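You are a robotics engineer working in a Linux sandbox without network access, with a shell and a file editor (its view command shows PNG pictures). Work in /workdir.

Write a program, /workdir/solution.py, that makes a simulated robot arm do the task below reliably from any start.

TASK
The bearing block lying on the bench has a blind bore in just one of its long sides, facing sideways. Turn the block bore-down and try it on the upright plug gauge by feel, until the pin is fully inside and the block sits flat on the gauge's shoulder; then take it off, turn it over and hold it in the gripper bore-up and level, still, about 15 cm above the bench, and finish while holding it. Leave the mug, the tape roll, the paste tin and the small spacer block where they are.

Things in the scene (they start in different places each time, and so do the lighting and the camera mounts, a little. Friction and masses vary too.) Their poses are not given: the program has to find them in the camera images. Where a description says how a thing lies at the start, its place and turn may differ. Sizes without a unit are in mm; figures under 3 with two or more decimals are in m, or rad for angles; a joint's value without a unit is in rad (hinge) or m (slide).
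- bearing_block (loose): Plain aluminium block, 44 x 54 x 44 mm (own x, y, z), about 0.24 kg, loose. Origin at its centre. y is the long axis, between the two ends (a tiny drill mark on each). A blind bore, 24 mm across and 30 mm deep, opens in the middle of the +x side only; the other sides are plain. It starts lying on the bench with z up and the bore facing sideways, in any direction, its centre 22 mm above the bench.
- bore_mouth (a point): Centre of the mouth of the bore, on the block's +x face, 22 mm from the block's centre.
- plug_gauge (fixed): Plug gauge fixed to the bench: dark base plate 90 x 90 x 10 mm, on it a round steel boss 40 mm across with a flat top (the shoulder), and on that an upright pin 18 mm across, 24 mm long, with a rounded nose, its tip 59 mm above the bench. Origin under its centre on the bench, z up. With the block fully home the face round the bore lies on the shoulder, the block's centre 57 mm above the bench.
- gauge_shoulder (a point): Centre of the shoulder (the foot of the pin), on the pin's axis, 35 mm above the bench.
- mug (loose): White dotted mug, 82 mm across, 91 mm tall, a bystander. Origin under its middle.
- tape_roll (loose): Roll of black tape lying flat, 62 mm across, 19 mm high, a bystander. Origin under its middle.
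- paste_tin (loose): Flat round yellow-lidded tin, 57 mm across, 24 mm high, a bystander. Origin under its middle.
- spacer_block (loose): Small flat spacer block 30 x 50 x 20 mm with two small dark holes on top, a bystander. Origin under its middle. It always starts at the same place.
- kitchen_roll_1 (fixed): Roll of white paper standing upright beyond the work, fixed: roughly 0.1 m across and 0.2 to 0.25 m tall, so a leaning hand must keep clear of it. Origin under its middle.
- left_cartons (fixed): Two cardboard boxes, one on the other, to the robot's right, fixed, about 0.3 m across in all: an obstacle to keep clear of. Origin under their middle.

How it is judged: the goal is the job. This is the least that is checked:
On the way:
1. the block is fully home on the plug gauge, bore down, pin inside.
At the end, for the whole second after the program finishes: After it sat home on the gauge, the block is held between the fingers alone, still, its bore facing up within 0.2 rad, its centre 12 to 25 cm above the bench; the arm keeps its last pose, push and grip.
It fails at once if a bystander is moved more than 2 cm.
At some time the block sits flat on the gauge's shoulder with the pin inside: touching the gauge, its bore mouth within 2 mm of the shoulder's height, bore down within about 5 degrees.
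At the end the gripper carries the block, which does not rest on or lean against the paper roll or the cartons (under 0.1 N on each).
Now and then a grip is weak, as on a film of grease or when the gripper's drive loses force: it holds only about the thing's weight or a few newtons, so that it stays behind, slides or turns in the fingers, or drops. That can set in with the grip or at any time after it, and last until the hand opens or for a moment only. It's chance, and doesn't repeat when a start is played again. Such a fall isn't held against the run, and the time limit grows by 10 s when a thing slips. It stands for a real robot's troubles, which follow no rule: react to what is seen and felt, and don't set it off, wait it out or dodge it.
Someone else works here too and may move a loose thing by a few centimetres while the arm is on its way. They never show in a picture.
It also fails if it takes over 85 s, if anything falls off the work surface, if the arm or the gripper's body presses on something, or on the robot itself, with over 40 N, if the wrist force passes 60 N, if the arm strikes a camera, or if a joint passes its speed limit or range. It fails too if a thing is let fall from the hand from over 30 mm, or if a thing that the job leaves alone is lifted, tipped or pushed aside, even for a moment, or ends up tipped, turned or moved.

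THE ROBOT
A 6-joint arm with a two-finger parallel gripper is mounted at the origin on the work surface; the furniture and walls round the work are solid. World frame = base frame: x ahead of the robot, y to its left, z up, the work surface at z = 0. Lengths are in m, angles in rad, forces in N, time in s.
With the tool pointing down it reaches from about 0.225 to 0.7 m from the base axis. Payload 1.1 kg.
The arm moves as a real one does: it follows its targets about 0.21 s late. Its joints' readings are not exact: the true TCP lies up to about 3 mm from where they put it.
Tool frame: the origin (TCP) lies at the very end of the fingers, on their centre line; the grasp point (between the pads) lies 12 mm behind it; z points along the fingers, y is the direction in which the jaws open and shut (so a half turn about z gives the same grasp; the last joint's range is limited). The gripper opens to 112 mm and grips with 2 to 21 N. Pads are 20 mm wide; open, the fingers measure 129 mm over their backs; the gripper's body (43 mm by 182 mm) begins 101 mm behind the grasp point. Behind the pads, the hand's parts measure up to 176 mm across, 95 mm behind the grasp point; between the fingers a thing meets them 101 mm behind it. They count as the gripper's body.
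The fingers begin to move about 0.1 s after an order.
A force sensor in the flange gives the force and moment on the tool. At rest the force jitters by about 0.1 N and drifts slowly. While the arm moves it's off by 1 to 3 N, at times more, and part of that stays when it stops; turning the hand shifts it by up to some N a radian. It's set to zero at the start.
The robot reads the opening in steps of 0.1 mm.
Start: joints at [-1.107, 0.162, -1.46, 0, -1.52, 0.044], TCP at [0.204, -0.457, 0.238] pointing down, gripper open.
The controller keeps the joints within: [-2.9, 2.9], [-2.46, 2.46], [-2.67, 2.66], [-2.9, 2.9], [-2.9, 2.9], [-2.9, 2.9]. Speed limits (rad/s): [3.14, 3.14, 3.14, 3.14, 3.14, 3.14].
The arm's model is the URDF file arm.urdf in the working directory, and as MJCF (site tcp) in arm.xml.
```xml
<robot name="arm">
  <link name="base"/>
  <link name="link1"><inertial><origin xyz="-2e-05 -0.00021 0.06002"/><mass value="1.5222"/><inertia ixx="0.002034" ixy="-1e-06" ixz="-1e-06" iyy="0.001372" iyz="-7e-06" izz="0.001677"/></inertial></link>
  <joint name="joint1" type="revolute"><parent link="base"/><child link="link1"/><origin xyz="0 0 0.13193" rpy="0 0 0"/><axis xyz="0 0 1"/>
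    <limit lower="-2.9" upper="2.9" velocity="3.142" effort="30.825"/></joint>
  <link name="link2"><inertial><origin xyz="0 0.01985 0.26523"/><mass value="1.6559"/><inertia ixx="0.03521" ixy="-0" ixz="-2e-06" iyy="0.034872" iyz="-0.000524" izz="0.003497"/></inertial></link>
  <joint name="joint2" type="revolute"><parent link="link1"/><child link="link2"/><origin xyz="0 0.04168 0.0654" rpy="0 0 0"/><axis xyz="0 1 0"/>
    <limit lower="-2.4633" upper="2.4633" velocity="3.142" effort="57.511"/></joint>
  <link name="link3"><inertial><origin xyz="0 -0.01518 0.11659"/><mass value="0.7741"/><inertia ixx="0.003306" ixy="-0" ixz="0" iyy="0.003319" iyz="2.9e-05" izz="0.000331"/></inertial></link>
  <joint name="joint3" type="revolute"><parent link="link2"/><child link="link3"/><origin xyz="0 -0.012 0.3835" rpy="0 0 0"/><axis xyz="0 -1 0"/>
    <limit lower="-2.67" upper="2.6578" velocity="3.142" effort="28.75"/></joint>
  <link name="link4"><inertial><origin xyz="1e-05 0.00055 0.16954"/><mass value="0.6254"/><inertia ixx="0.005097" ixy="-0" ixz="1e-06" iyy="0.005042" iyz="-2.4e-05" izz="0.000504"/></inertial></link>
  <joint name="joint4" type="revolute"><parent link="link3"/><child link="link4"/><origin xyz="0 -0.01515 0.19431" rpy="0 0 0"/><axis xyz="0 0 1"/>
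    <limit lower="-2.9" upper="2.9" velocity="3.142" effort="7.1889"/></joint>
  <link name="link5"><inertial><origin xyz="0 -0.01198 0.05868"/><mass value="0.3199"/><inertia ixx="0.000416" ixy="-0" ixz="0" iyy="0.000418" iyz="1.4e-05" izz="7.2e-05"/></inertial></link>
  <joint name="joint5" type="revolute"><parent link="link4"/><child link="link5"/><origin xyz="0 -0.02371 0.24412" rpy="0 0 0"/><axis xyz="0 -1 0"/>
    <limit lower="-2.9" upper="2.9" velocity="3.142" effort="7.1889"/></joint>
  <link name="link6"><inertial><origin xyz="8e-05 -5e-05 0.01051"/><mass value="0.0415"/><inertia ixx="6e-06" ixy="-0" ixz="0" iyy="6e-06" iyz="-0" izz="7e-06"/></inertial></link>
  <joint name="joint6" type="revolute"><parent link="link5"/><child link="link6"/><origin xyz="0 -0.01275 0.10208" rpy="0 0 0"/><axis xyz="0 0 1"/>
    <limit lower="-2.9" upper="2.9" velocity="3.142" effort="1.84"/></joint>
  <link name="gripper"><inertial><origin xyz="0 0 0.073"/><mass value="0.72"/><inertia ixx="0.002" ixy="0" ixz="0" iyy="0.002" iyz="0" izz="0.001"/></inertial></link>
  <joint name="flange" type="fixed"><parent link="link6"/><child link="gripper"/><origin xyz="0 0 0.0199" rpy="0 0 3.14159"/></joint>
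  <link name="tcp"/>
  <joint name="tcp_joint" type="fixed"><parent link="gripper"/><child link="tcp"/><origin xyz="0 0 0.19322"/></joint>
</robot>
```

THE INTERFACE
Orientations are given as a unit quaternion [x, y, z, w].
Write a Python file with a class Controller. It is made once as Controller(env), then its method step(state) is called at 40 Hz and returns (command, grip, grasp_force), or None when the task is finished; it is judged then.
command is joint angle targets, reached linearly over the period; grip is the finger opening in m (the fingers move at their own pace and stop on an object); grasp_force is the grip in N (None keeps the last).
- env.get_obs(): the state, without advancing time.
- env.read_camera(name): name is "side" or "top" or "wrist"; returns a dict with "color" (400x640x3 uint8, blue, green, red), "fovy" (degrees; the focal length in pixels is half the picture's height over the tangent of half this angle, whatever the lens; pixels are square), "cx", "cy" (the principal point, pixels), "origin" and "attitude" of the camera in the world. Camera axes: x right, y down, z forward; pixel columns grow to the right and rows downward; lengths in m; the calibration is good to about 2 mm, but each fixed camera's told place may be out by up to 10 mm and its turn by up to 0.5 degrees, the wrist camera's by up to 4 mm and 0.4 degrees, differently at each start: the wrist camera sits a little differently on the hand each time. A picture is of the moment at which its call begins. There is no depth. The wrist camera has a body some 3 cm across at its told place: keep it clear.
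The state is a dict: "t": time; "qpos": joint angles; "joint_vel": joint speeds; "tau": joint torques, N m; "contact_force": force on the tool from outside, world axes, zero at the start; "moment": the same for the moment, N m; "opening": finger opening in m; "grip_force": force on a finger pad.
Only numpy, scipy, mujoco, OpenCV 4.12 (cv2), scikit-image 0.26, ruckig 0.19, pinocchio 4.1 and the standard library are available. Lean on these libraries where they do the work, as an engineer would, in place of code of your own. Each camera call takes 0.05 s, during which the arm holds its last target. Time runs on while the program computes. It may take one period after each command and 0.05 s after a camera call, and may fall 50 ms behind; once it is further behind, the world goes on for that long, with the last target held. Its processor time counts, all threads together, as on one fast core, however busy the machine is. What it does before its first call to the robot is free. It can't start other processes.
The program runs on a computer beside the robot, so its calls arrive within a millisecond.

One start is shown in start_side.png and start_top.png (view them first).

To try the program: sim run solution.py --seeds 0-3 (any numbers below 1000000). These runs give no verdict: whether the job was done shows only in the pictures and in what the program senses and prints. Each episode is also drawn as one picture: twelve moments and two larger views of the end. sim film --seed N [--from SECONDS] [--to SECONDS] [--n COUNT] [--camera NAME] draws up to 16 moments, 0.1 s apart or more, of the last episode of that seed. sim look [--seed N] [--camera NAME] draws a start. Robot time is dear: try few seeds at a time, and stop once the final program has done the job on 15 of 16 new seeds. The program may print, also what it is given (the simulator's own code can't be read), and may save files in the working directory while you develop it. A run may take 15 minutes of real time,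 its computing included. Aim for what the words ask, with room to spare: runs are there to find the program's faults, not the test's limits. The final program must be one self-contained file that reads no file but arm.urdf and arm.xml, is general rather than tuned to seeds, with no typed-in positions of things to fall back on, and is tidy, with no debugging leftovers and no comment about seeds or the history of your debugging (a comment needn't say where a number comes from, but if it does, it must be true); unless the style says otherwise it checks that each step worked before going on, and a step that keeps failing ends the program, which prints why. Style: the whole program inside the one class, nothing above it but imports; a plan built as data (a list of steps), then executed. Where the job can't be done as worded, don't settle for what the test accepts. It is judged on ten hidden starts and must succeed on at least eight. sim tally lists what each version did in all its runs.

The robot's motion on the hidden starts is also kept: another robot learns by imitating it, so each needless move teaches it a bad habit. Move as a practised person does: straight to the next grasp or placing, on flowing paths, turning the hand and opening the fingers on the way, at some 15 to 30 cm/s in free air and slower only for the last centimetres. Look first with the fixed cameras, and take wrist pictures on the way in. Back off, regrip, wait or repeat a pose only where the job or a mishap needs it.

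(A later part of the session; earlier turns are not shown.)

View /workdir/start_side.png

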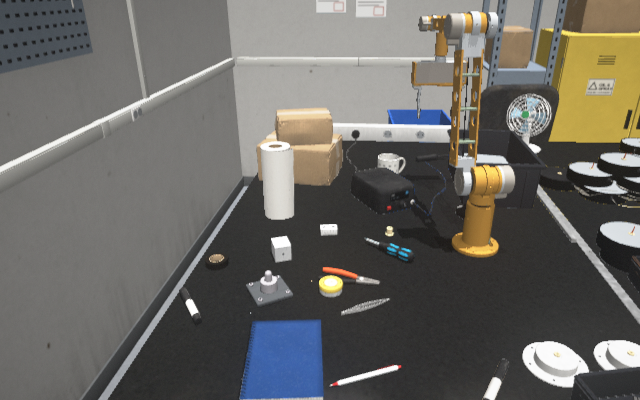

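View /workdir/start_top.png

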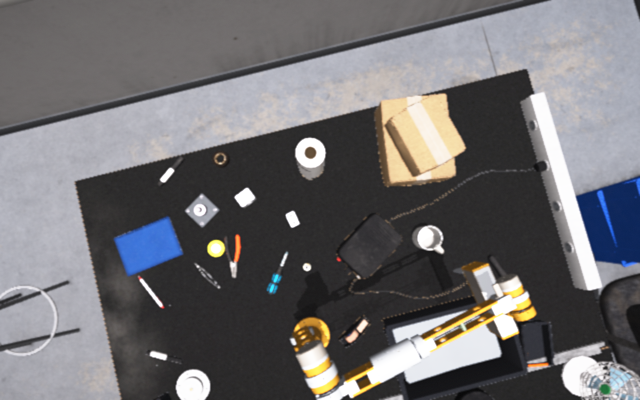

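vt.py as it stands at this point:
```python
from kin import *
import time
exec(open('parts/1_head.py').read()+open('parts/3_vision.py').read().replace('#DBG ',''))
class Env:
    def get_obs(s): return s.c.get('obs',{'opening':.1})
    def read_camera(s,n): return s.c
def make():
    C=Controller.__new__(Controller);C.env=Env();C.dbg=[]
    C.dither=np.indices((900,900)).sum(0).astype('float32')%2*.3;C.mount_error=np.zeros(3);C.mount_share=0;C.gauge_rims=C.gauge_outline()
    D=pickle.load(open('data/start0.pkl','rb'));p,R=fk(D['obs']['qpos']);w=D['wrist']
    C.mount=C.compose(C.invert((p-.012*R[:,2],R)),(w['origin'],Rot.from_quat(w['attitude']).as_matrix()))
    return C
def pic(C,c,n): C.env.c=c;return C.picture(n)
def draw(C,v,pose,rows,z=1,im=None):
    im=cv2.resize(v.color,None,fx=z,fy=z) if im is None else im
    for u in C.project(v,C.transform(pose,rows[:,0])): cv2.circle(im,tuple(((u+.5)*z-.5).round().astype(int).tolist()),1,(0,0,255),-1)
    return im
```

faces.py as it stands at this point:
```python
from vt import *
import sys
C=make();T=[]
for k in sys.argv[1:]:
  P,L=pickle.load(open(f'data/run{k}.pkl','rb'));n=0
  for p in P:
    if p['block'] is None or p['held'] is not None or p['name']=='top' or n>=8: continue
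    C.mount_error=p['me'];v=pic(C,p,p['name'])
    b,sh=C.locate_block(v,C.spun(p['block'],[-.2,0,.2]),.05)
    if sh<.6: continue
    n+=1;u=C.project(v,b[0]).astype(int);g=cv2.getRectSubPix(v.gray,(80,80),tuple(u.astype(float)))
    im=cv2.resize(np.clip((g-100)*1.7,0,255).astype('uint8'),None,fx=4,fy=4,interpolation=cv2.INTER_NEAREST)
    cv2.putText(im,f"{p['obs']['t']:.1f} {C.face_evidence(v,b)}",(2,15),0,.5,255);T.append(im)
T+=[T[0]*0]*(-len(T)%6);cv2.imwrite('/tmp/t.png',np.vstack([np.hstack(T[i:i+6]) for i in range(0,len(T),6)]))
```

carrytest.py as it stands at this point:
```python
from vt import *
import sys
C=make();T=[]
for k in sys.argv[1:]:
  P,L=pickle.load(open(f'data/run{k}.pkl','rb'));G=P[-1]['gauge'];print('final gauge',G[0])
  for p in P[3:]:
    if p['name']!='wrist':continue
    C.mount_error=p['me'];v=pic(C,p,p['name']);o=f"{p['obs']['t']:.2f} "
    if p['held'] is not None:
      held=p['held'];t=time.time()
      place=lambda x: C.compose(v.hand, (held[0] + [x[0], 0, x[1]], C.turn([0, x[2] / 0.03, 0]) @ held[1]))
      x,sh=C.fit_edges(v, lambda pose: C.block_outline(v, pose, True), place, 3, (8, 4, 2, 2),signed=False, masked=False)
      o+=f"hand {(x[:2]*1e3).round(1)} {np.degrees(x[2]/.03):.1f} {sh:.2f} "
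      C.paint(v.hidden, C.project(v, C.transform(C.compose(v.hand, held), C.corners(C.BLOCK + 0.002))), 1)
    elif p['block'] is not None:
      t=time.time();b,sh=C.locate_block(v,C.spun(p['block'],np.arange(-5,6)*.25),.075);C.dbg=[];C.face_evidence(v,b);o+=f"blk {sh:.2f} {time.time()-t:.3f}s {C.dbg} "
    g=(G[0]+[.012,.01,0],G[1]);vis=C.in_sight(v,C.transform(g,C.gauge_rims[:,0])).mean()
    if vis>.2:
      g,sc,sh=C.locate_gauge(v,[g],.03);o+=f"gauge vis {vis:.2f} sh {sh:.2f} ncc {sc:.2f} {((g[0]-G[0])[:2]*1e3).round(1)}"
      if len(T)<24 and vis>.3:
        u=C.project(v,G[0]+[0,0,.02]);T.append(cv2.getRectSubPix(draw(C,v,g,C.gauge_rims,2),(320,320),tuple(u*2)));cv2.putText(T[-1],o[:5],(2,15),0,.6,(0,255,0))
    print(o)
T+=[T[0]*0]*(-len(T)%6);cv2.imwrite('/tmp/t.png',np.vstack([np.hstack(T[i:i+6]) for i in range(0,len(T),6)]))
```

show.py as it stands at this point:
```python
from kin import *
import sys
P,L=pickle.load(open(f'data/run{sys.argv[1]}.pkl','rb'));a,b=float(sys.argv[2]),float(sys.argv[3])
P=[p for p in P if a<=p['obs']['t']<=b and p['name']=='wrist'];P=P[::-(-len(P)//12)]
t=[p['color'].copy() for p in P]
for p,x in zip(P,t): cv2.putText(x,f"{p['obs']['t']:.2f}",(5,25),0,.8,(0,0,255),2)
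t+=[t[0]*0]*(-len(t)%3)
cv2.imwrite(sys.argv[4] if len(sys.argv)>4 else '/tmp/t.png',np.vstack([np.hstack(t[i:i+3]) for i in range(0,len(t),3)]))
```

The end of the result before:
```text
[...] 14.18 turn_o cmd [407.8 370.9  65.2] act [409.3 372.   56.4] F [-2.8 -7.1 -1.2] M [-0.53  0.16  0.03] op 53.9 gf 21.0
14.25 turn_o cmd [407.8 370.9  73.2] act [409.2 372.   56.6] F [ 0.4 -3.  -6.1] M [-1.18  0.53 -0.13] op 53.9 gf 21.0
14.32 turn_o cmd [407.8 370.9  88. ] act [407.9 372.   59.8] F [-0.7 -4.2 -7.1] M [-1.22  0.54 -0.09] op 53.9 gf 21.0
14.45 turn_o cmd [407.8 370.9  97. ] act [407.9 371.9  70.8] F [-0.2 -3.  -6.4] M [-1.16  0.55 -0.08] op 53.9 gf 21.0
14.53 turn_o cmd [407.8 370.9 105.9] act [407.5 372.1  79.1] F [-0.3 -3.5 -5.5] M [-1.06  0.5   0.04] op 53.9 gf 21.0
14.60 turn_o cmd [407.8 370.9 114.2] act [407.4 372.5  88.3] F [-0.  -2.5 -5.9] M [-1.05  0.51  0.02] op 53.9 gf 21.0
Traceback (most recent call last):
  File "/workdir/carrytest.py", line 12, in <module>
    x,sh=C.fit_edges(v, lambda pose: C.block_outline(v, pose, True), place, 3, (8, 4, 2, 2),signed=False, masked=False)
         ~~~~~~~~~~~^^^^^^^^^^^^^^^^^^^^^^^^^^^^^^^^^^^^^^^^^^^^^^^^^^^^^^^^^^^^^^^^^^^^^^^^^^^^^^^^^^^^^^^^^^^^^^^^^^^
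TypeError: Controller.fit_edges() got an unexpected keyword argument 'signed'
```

```bash
cd /workdir; cat > gaugetest.py <<'E'
from vt import *
import sys
C=make();T=[]
for k in sys.argv[1:]:
  P,L=pickle.load(open(f'data/run{k}.pkl','rb'));G=P[-1]['gauge'];tt=[l[0]['t'] for l in L if l[2]=='seat'][0];print(k,'final gauge',G[0])
  for p in P[3:]:
    if p['name']!='wrist' or p['obs']['t']>tt+.1:continue
    C.mount_error=p['me'];v=pic(C,p,p['name']);o=f"{p['obs']['t']:.2f} "
    if p['held'] is not None: C.paint(v.hidden, C.project(v, C.transform(C.compose(v.hand, p['held']), C.corners(C.BLOCK + 0.002))), 1)
    g=p['gauge'];vis=C.in_sight(v,C.transform(g,C.gauge_rims[:,0])).mean()
    if vis>.2:
      g,sc,sh=C.locate_gauge(v,[g],.03);print(o+f"vis {vis:.2f} sh {sh:.2f} ncc {sc:.2f} {((g[0]-G[0])[:2]*1e3).round(1)} prior {((p['gauge'][0]-G[0])[:2]*1e3).round(1)}")
      u=C.project(v,G[0]+[0,0,.02]);im=draw(C,v,g,C.gauge_rims,2);cv2.drawContours(im,[c*2 for c in cv2.findContours(v.hidden,0,1)[0]],-1,(0,255,0));T.append(cv2.getRectSubPix(im,(320,320),tuple(u*2)));cv2.putText(T[-1],k+' '+o,(2,15),0,.6,(0,255,0))
T=T[:30];T+=[T[0]*0]*(-len(T)%6);cv2.imwrite('/tmp/t.png',np.vstack([np.hstack(T[i:i+6]) for i in range(0,len(T),6)]))
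E
python gaugetest.py 12 6 4 7 9
```

View /tmp/t.png

```text
12 final gauge [0.409  0.3737 0.    ]
2.00 vis 0.21 sh 0.20 ncc 0.75 [ -4.4 -13.4] prior [-5.9 -6.6]
2.40 vis 0.96 sh 0.37 ncc 0.84 [ -3.7 -10.8] prior [-5.9 -6.6]
11.62 vis 0.86 sh 0.38 ncc 0.82 [0.9 0.2] prior [ -1.8 -12.2]
12.03 vis 0.91 sh 0.42 ncc 0.83 [-0.6  0.5] prior [ 0.8 -0.5]
6 final gauge [0.4118 0.3786 0.    ]
8.26 vis 0.58 sh 0.50 ncc 0.75 [-0.   0.1] prior [-4.4  2.9]
12.61 vis 0.21 sh 0.03 ncc 0.50 [ 6.6 48.6] prior [0. 0.]
4 final gauge [0.4916 0.4249 0.    ]
3.77 vis 0.41 sh 0.24 ncc 0.80 [-1.9 -0.3] prior [ 0.9 -4.5]
4.02 vis 0.22 sh 0.17 ncc 0.78 [-2.3 -0.6] prior [-2.  -0.3]
5.62 vis 0.24 sh 0.20 ncc 0.68 [-0.1 -1.9] prior [-2.  -0.3]
7.22 vis 0.25 sh 0.17 ncc 0.58 [3.1 2. ] prior [-2.  -0.3]
7 final gauge [0.4596 0.3681 0.    ]
2.90 vis 0.74 sh 0.50 ncc 0.80 [-0.5 -1.6] prior [-0.9  2. ]
3.00 vis 0.72 sh 0.43 ncc 0.80 [-0.4 -1.2] prior [-0.5 -1.6]
3.25 vis 0.49 sh 0.32 ncc 0.79 [ 0.9 -0. ] prior [-0.4 -1.4]
3.50 vis 0.29 sh 0.16 ncc 0.81 [-1.2  1.6] prior [-0.1 -1.2]
3.75 vis 0.29 sh 0.17 ncc 0.76 [-1.2  1.9] prior [-0.2 -1.1]
5.35 vis 0.47 sh 0.30 ncc 0.82 [0.3 1.6] prior [-0.2 -0.9]
5.75 vis 0.51 sh 0.30 ncc 0.80 [0.5 1.6] prior [-0.1 -0.4]
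6.15 vis 0.29 sh 0.17 ncc 0.74 [0.2 2.2] prior [-0.  -0.1]
7.22 vis 0.26 sh 0.09 ncc 0.49 [-31.6   4.1] prior [0. 0.]
9 final gauge [0.5617 0.391  0.    ]
3.48 vis 0.46 sh 0.34 ncc 0.81 [0.2 0.3] prior [-1.2 -2.3]
3.73 vis 0.21 sh 0.18 ncc 0.74 [ 1.1 -1.6] prior [0.3 0.3]
5.33 vis 0.33 sh 0.30 ncc 0.81 [0.5 0.2] prior [0.3 0.3]
5.73 vis 1.00 sh 0.67 ncc 0.90 [-0.1  0.5] prior [0.4 0.2]
6.13 vis 1.00 sh 0.68 ncc 0.91 [ 0.2 -0.1] prior [-0.   0.5]
6.53 vis 0.59 sh 0.33 ncc 0.82 [-1.6 -3. ] prior [0.1 0.2]
```

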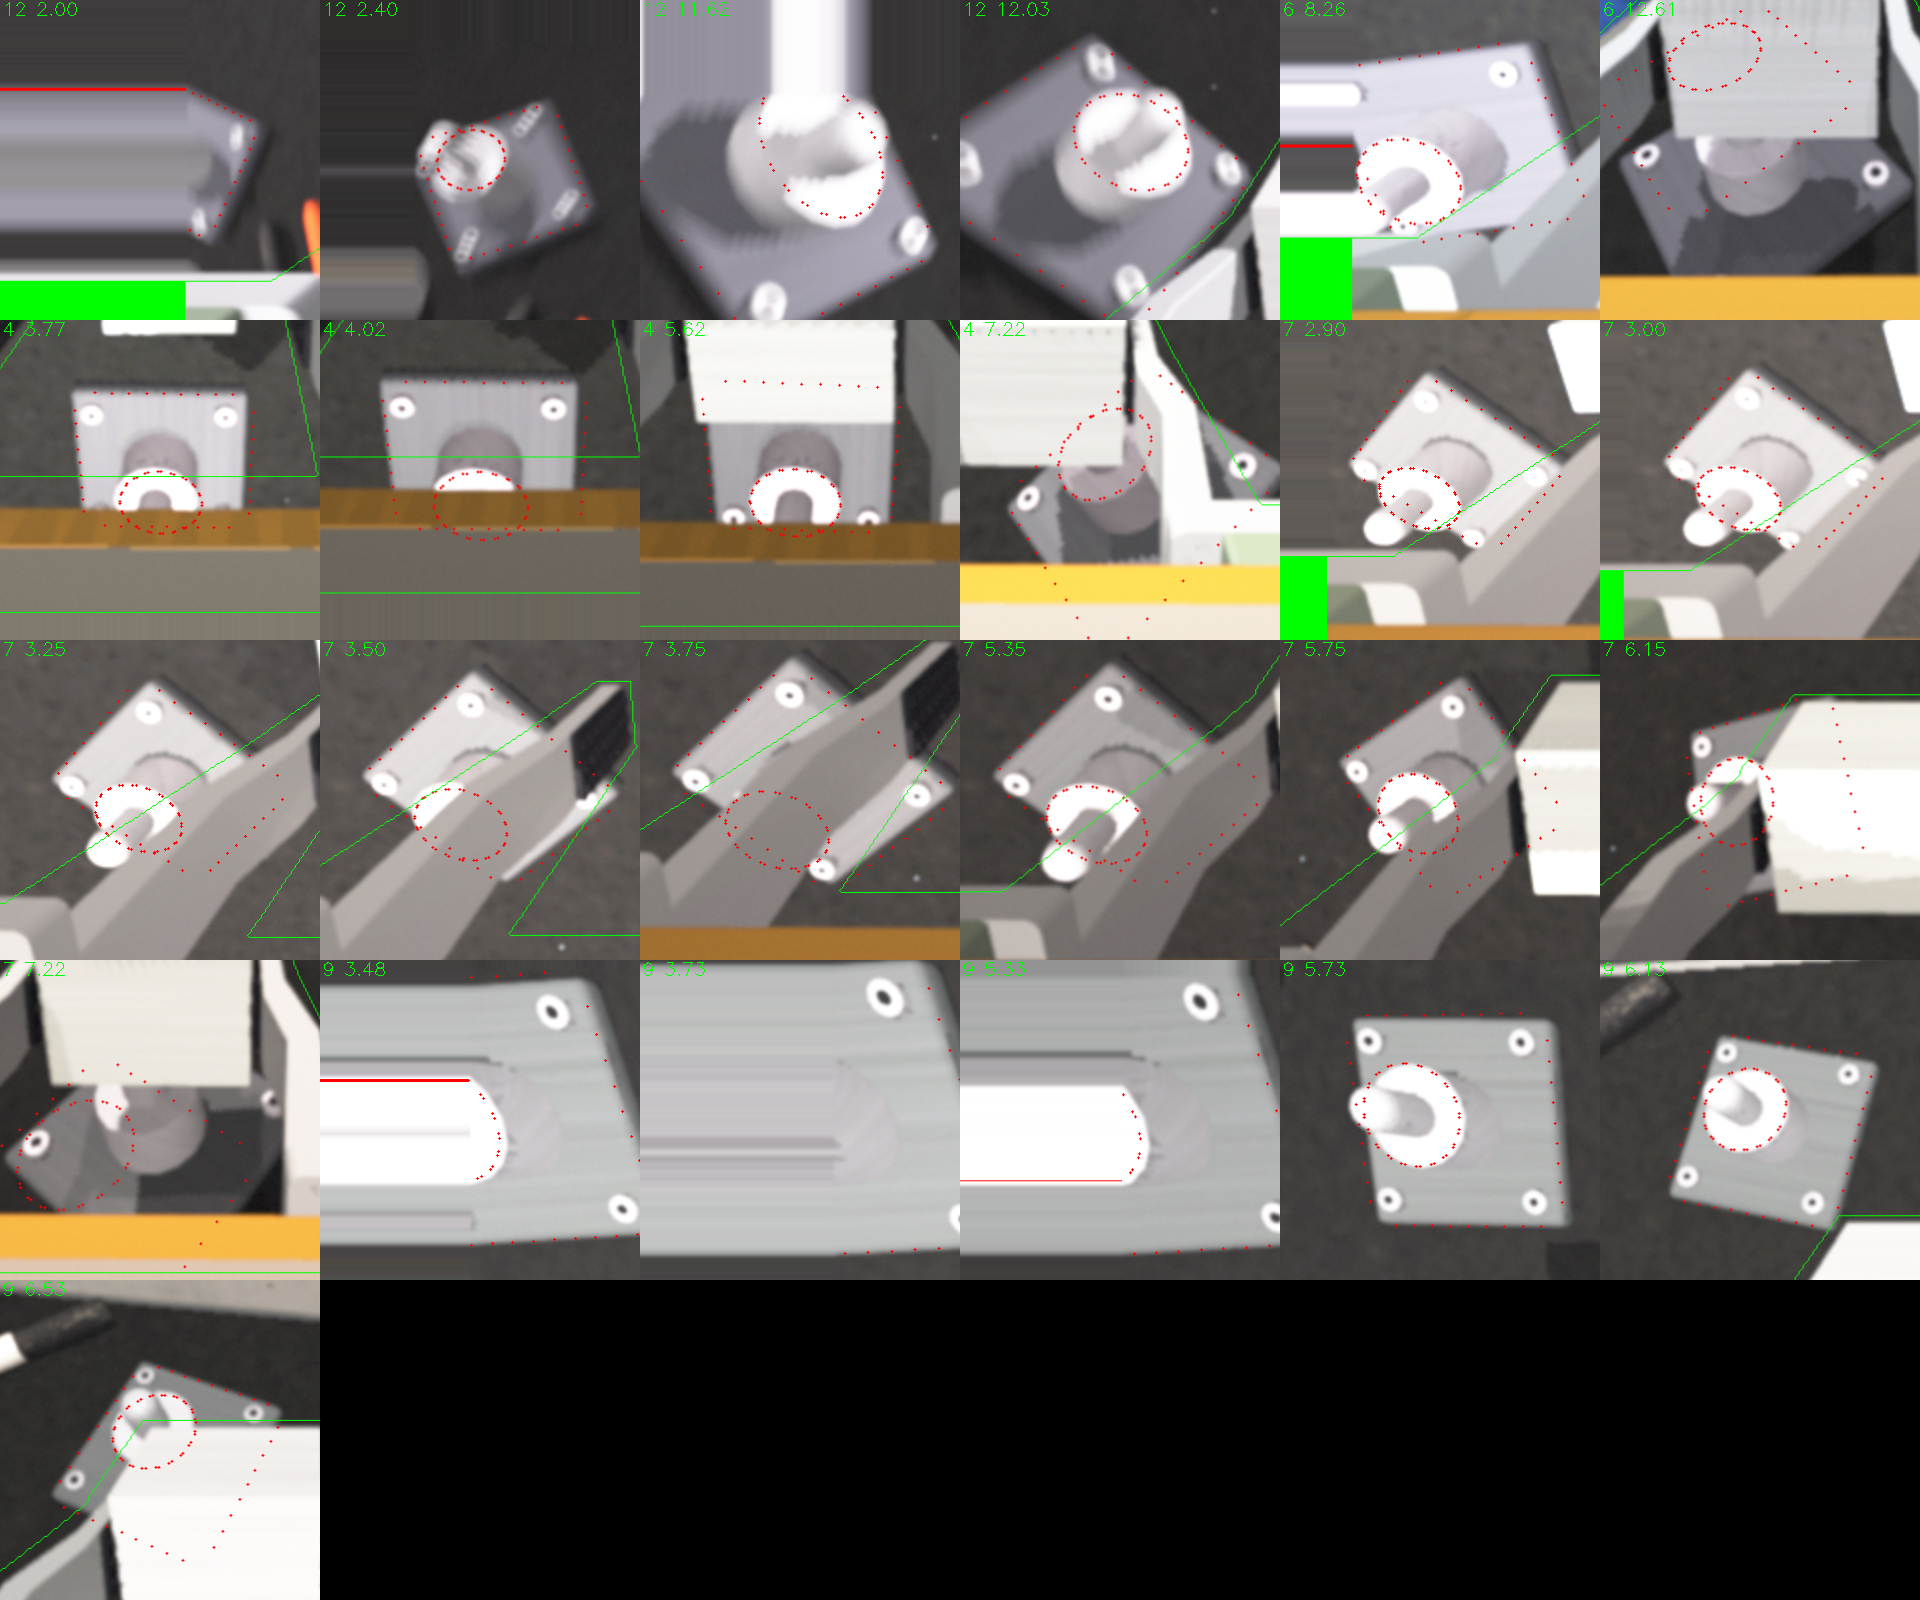

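```bash
cd /workdir; cat > lat.py <<'E'
from vt import *
import sys
C=make()
for k in range(2,13):
  P,L=pickle.load(open(f'data/run{k}.pkl','rb'));tt=([l[0]['t'] for l in L if l[2]=='seat']+[9])[0];A=[];B=[];W=[]
  for p in P[3:]:
    if p['name']!='wrist' or p['obs']['t']>tt+.1 or not np.any(p['me']):continue
    C.mount_error=p['me'];v=pic(C,p,p['name'])
    if p['held'] is not None: C.paint(v.hidden, C.project(v, C.transform(C.compose(v.hand, p['held']), C.corners(C.BLOCK + 0.002))), 1)
    g=p['gauge'];vis=C.in_sight(v,C.transform(g,C.gauge_rims[:,0])).mean()
    if vis<.4: continue
    g,sc,sh=C.locate_gauge(v,[g],.03)
    if sc<.7: continue
    o=p['obs'];a=fk(o['qpos']);b=fk(o['qpos']-o['joint_vel']*.01);pt=g[0]+[0,0,.02]
    seen=C.compose(C.compose(a,C.invert(b)),(pt,np.eye(3)))[0];dv=(C.unproject(v,C.project(v,seen),.02)-pt)[:2]
    A+=[[1,0,dv[0]],[0,1,dv[1]]];B+=list(g[0][:2])
  if len(A)<4: continue
  A=np.array(A);B=np.array(B);x=np.linalg.lstsq(A,B)[0]
  print(k,len(B)//2,'latency ms',round(x[2]*10,1),'spread of motion mm/10ms',round(A[:,2].std()*1e3,1),'rms before',round(np.std(B-A[:,:2]@np.linalg.lstsq(A[:,:2],B)[0])*1e3,1),'after',round(np.std(B-A@x)*1e3,1))
E
python lat.py
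```

```text
2 5 latency ms 3.0 spread of motion mm/10ms 2.4 rms before 0.9 after 0.7
3 22 latency ms 1.2 spread of motion mm/10ms 1.6 rms before 1.1 after 1.1
5 10 latency ms 1.0 spread of motion mm/10ms 1.4 rms before 1.0 after 1.0
7 5 latency ms -2.4 spread of motion mm/10ms 0.8 rms before 1.0 after 1.0
8 10 latency ms 6.4 spread of motion mm/10ms 0.6 rms before 0.6 after 0.5
9 4 latency ms -6.3 spread of motion mm/10ms 0.8 rms before 1.1 after 1.1
10 11 latency ms -3.2 spread of motion mm/10ms 1.5 rms before 0.7 after 0.5
11 6 latency ms 0.1 spread of motion mm/10ms 1.6 rms before 0.6 after 0.6
12 3 latency ms 10.4 spread of motion mm/10ms 3.9 rms before 4.0 after 2.6
```

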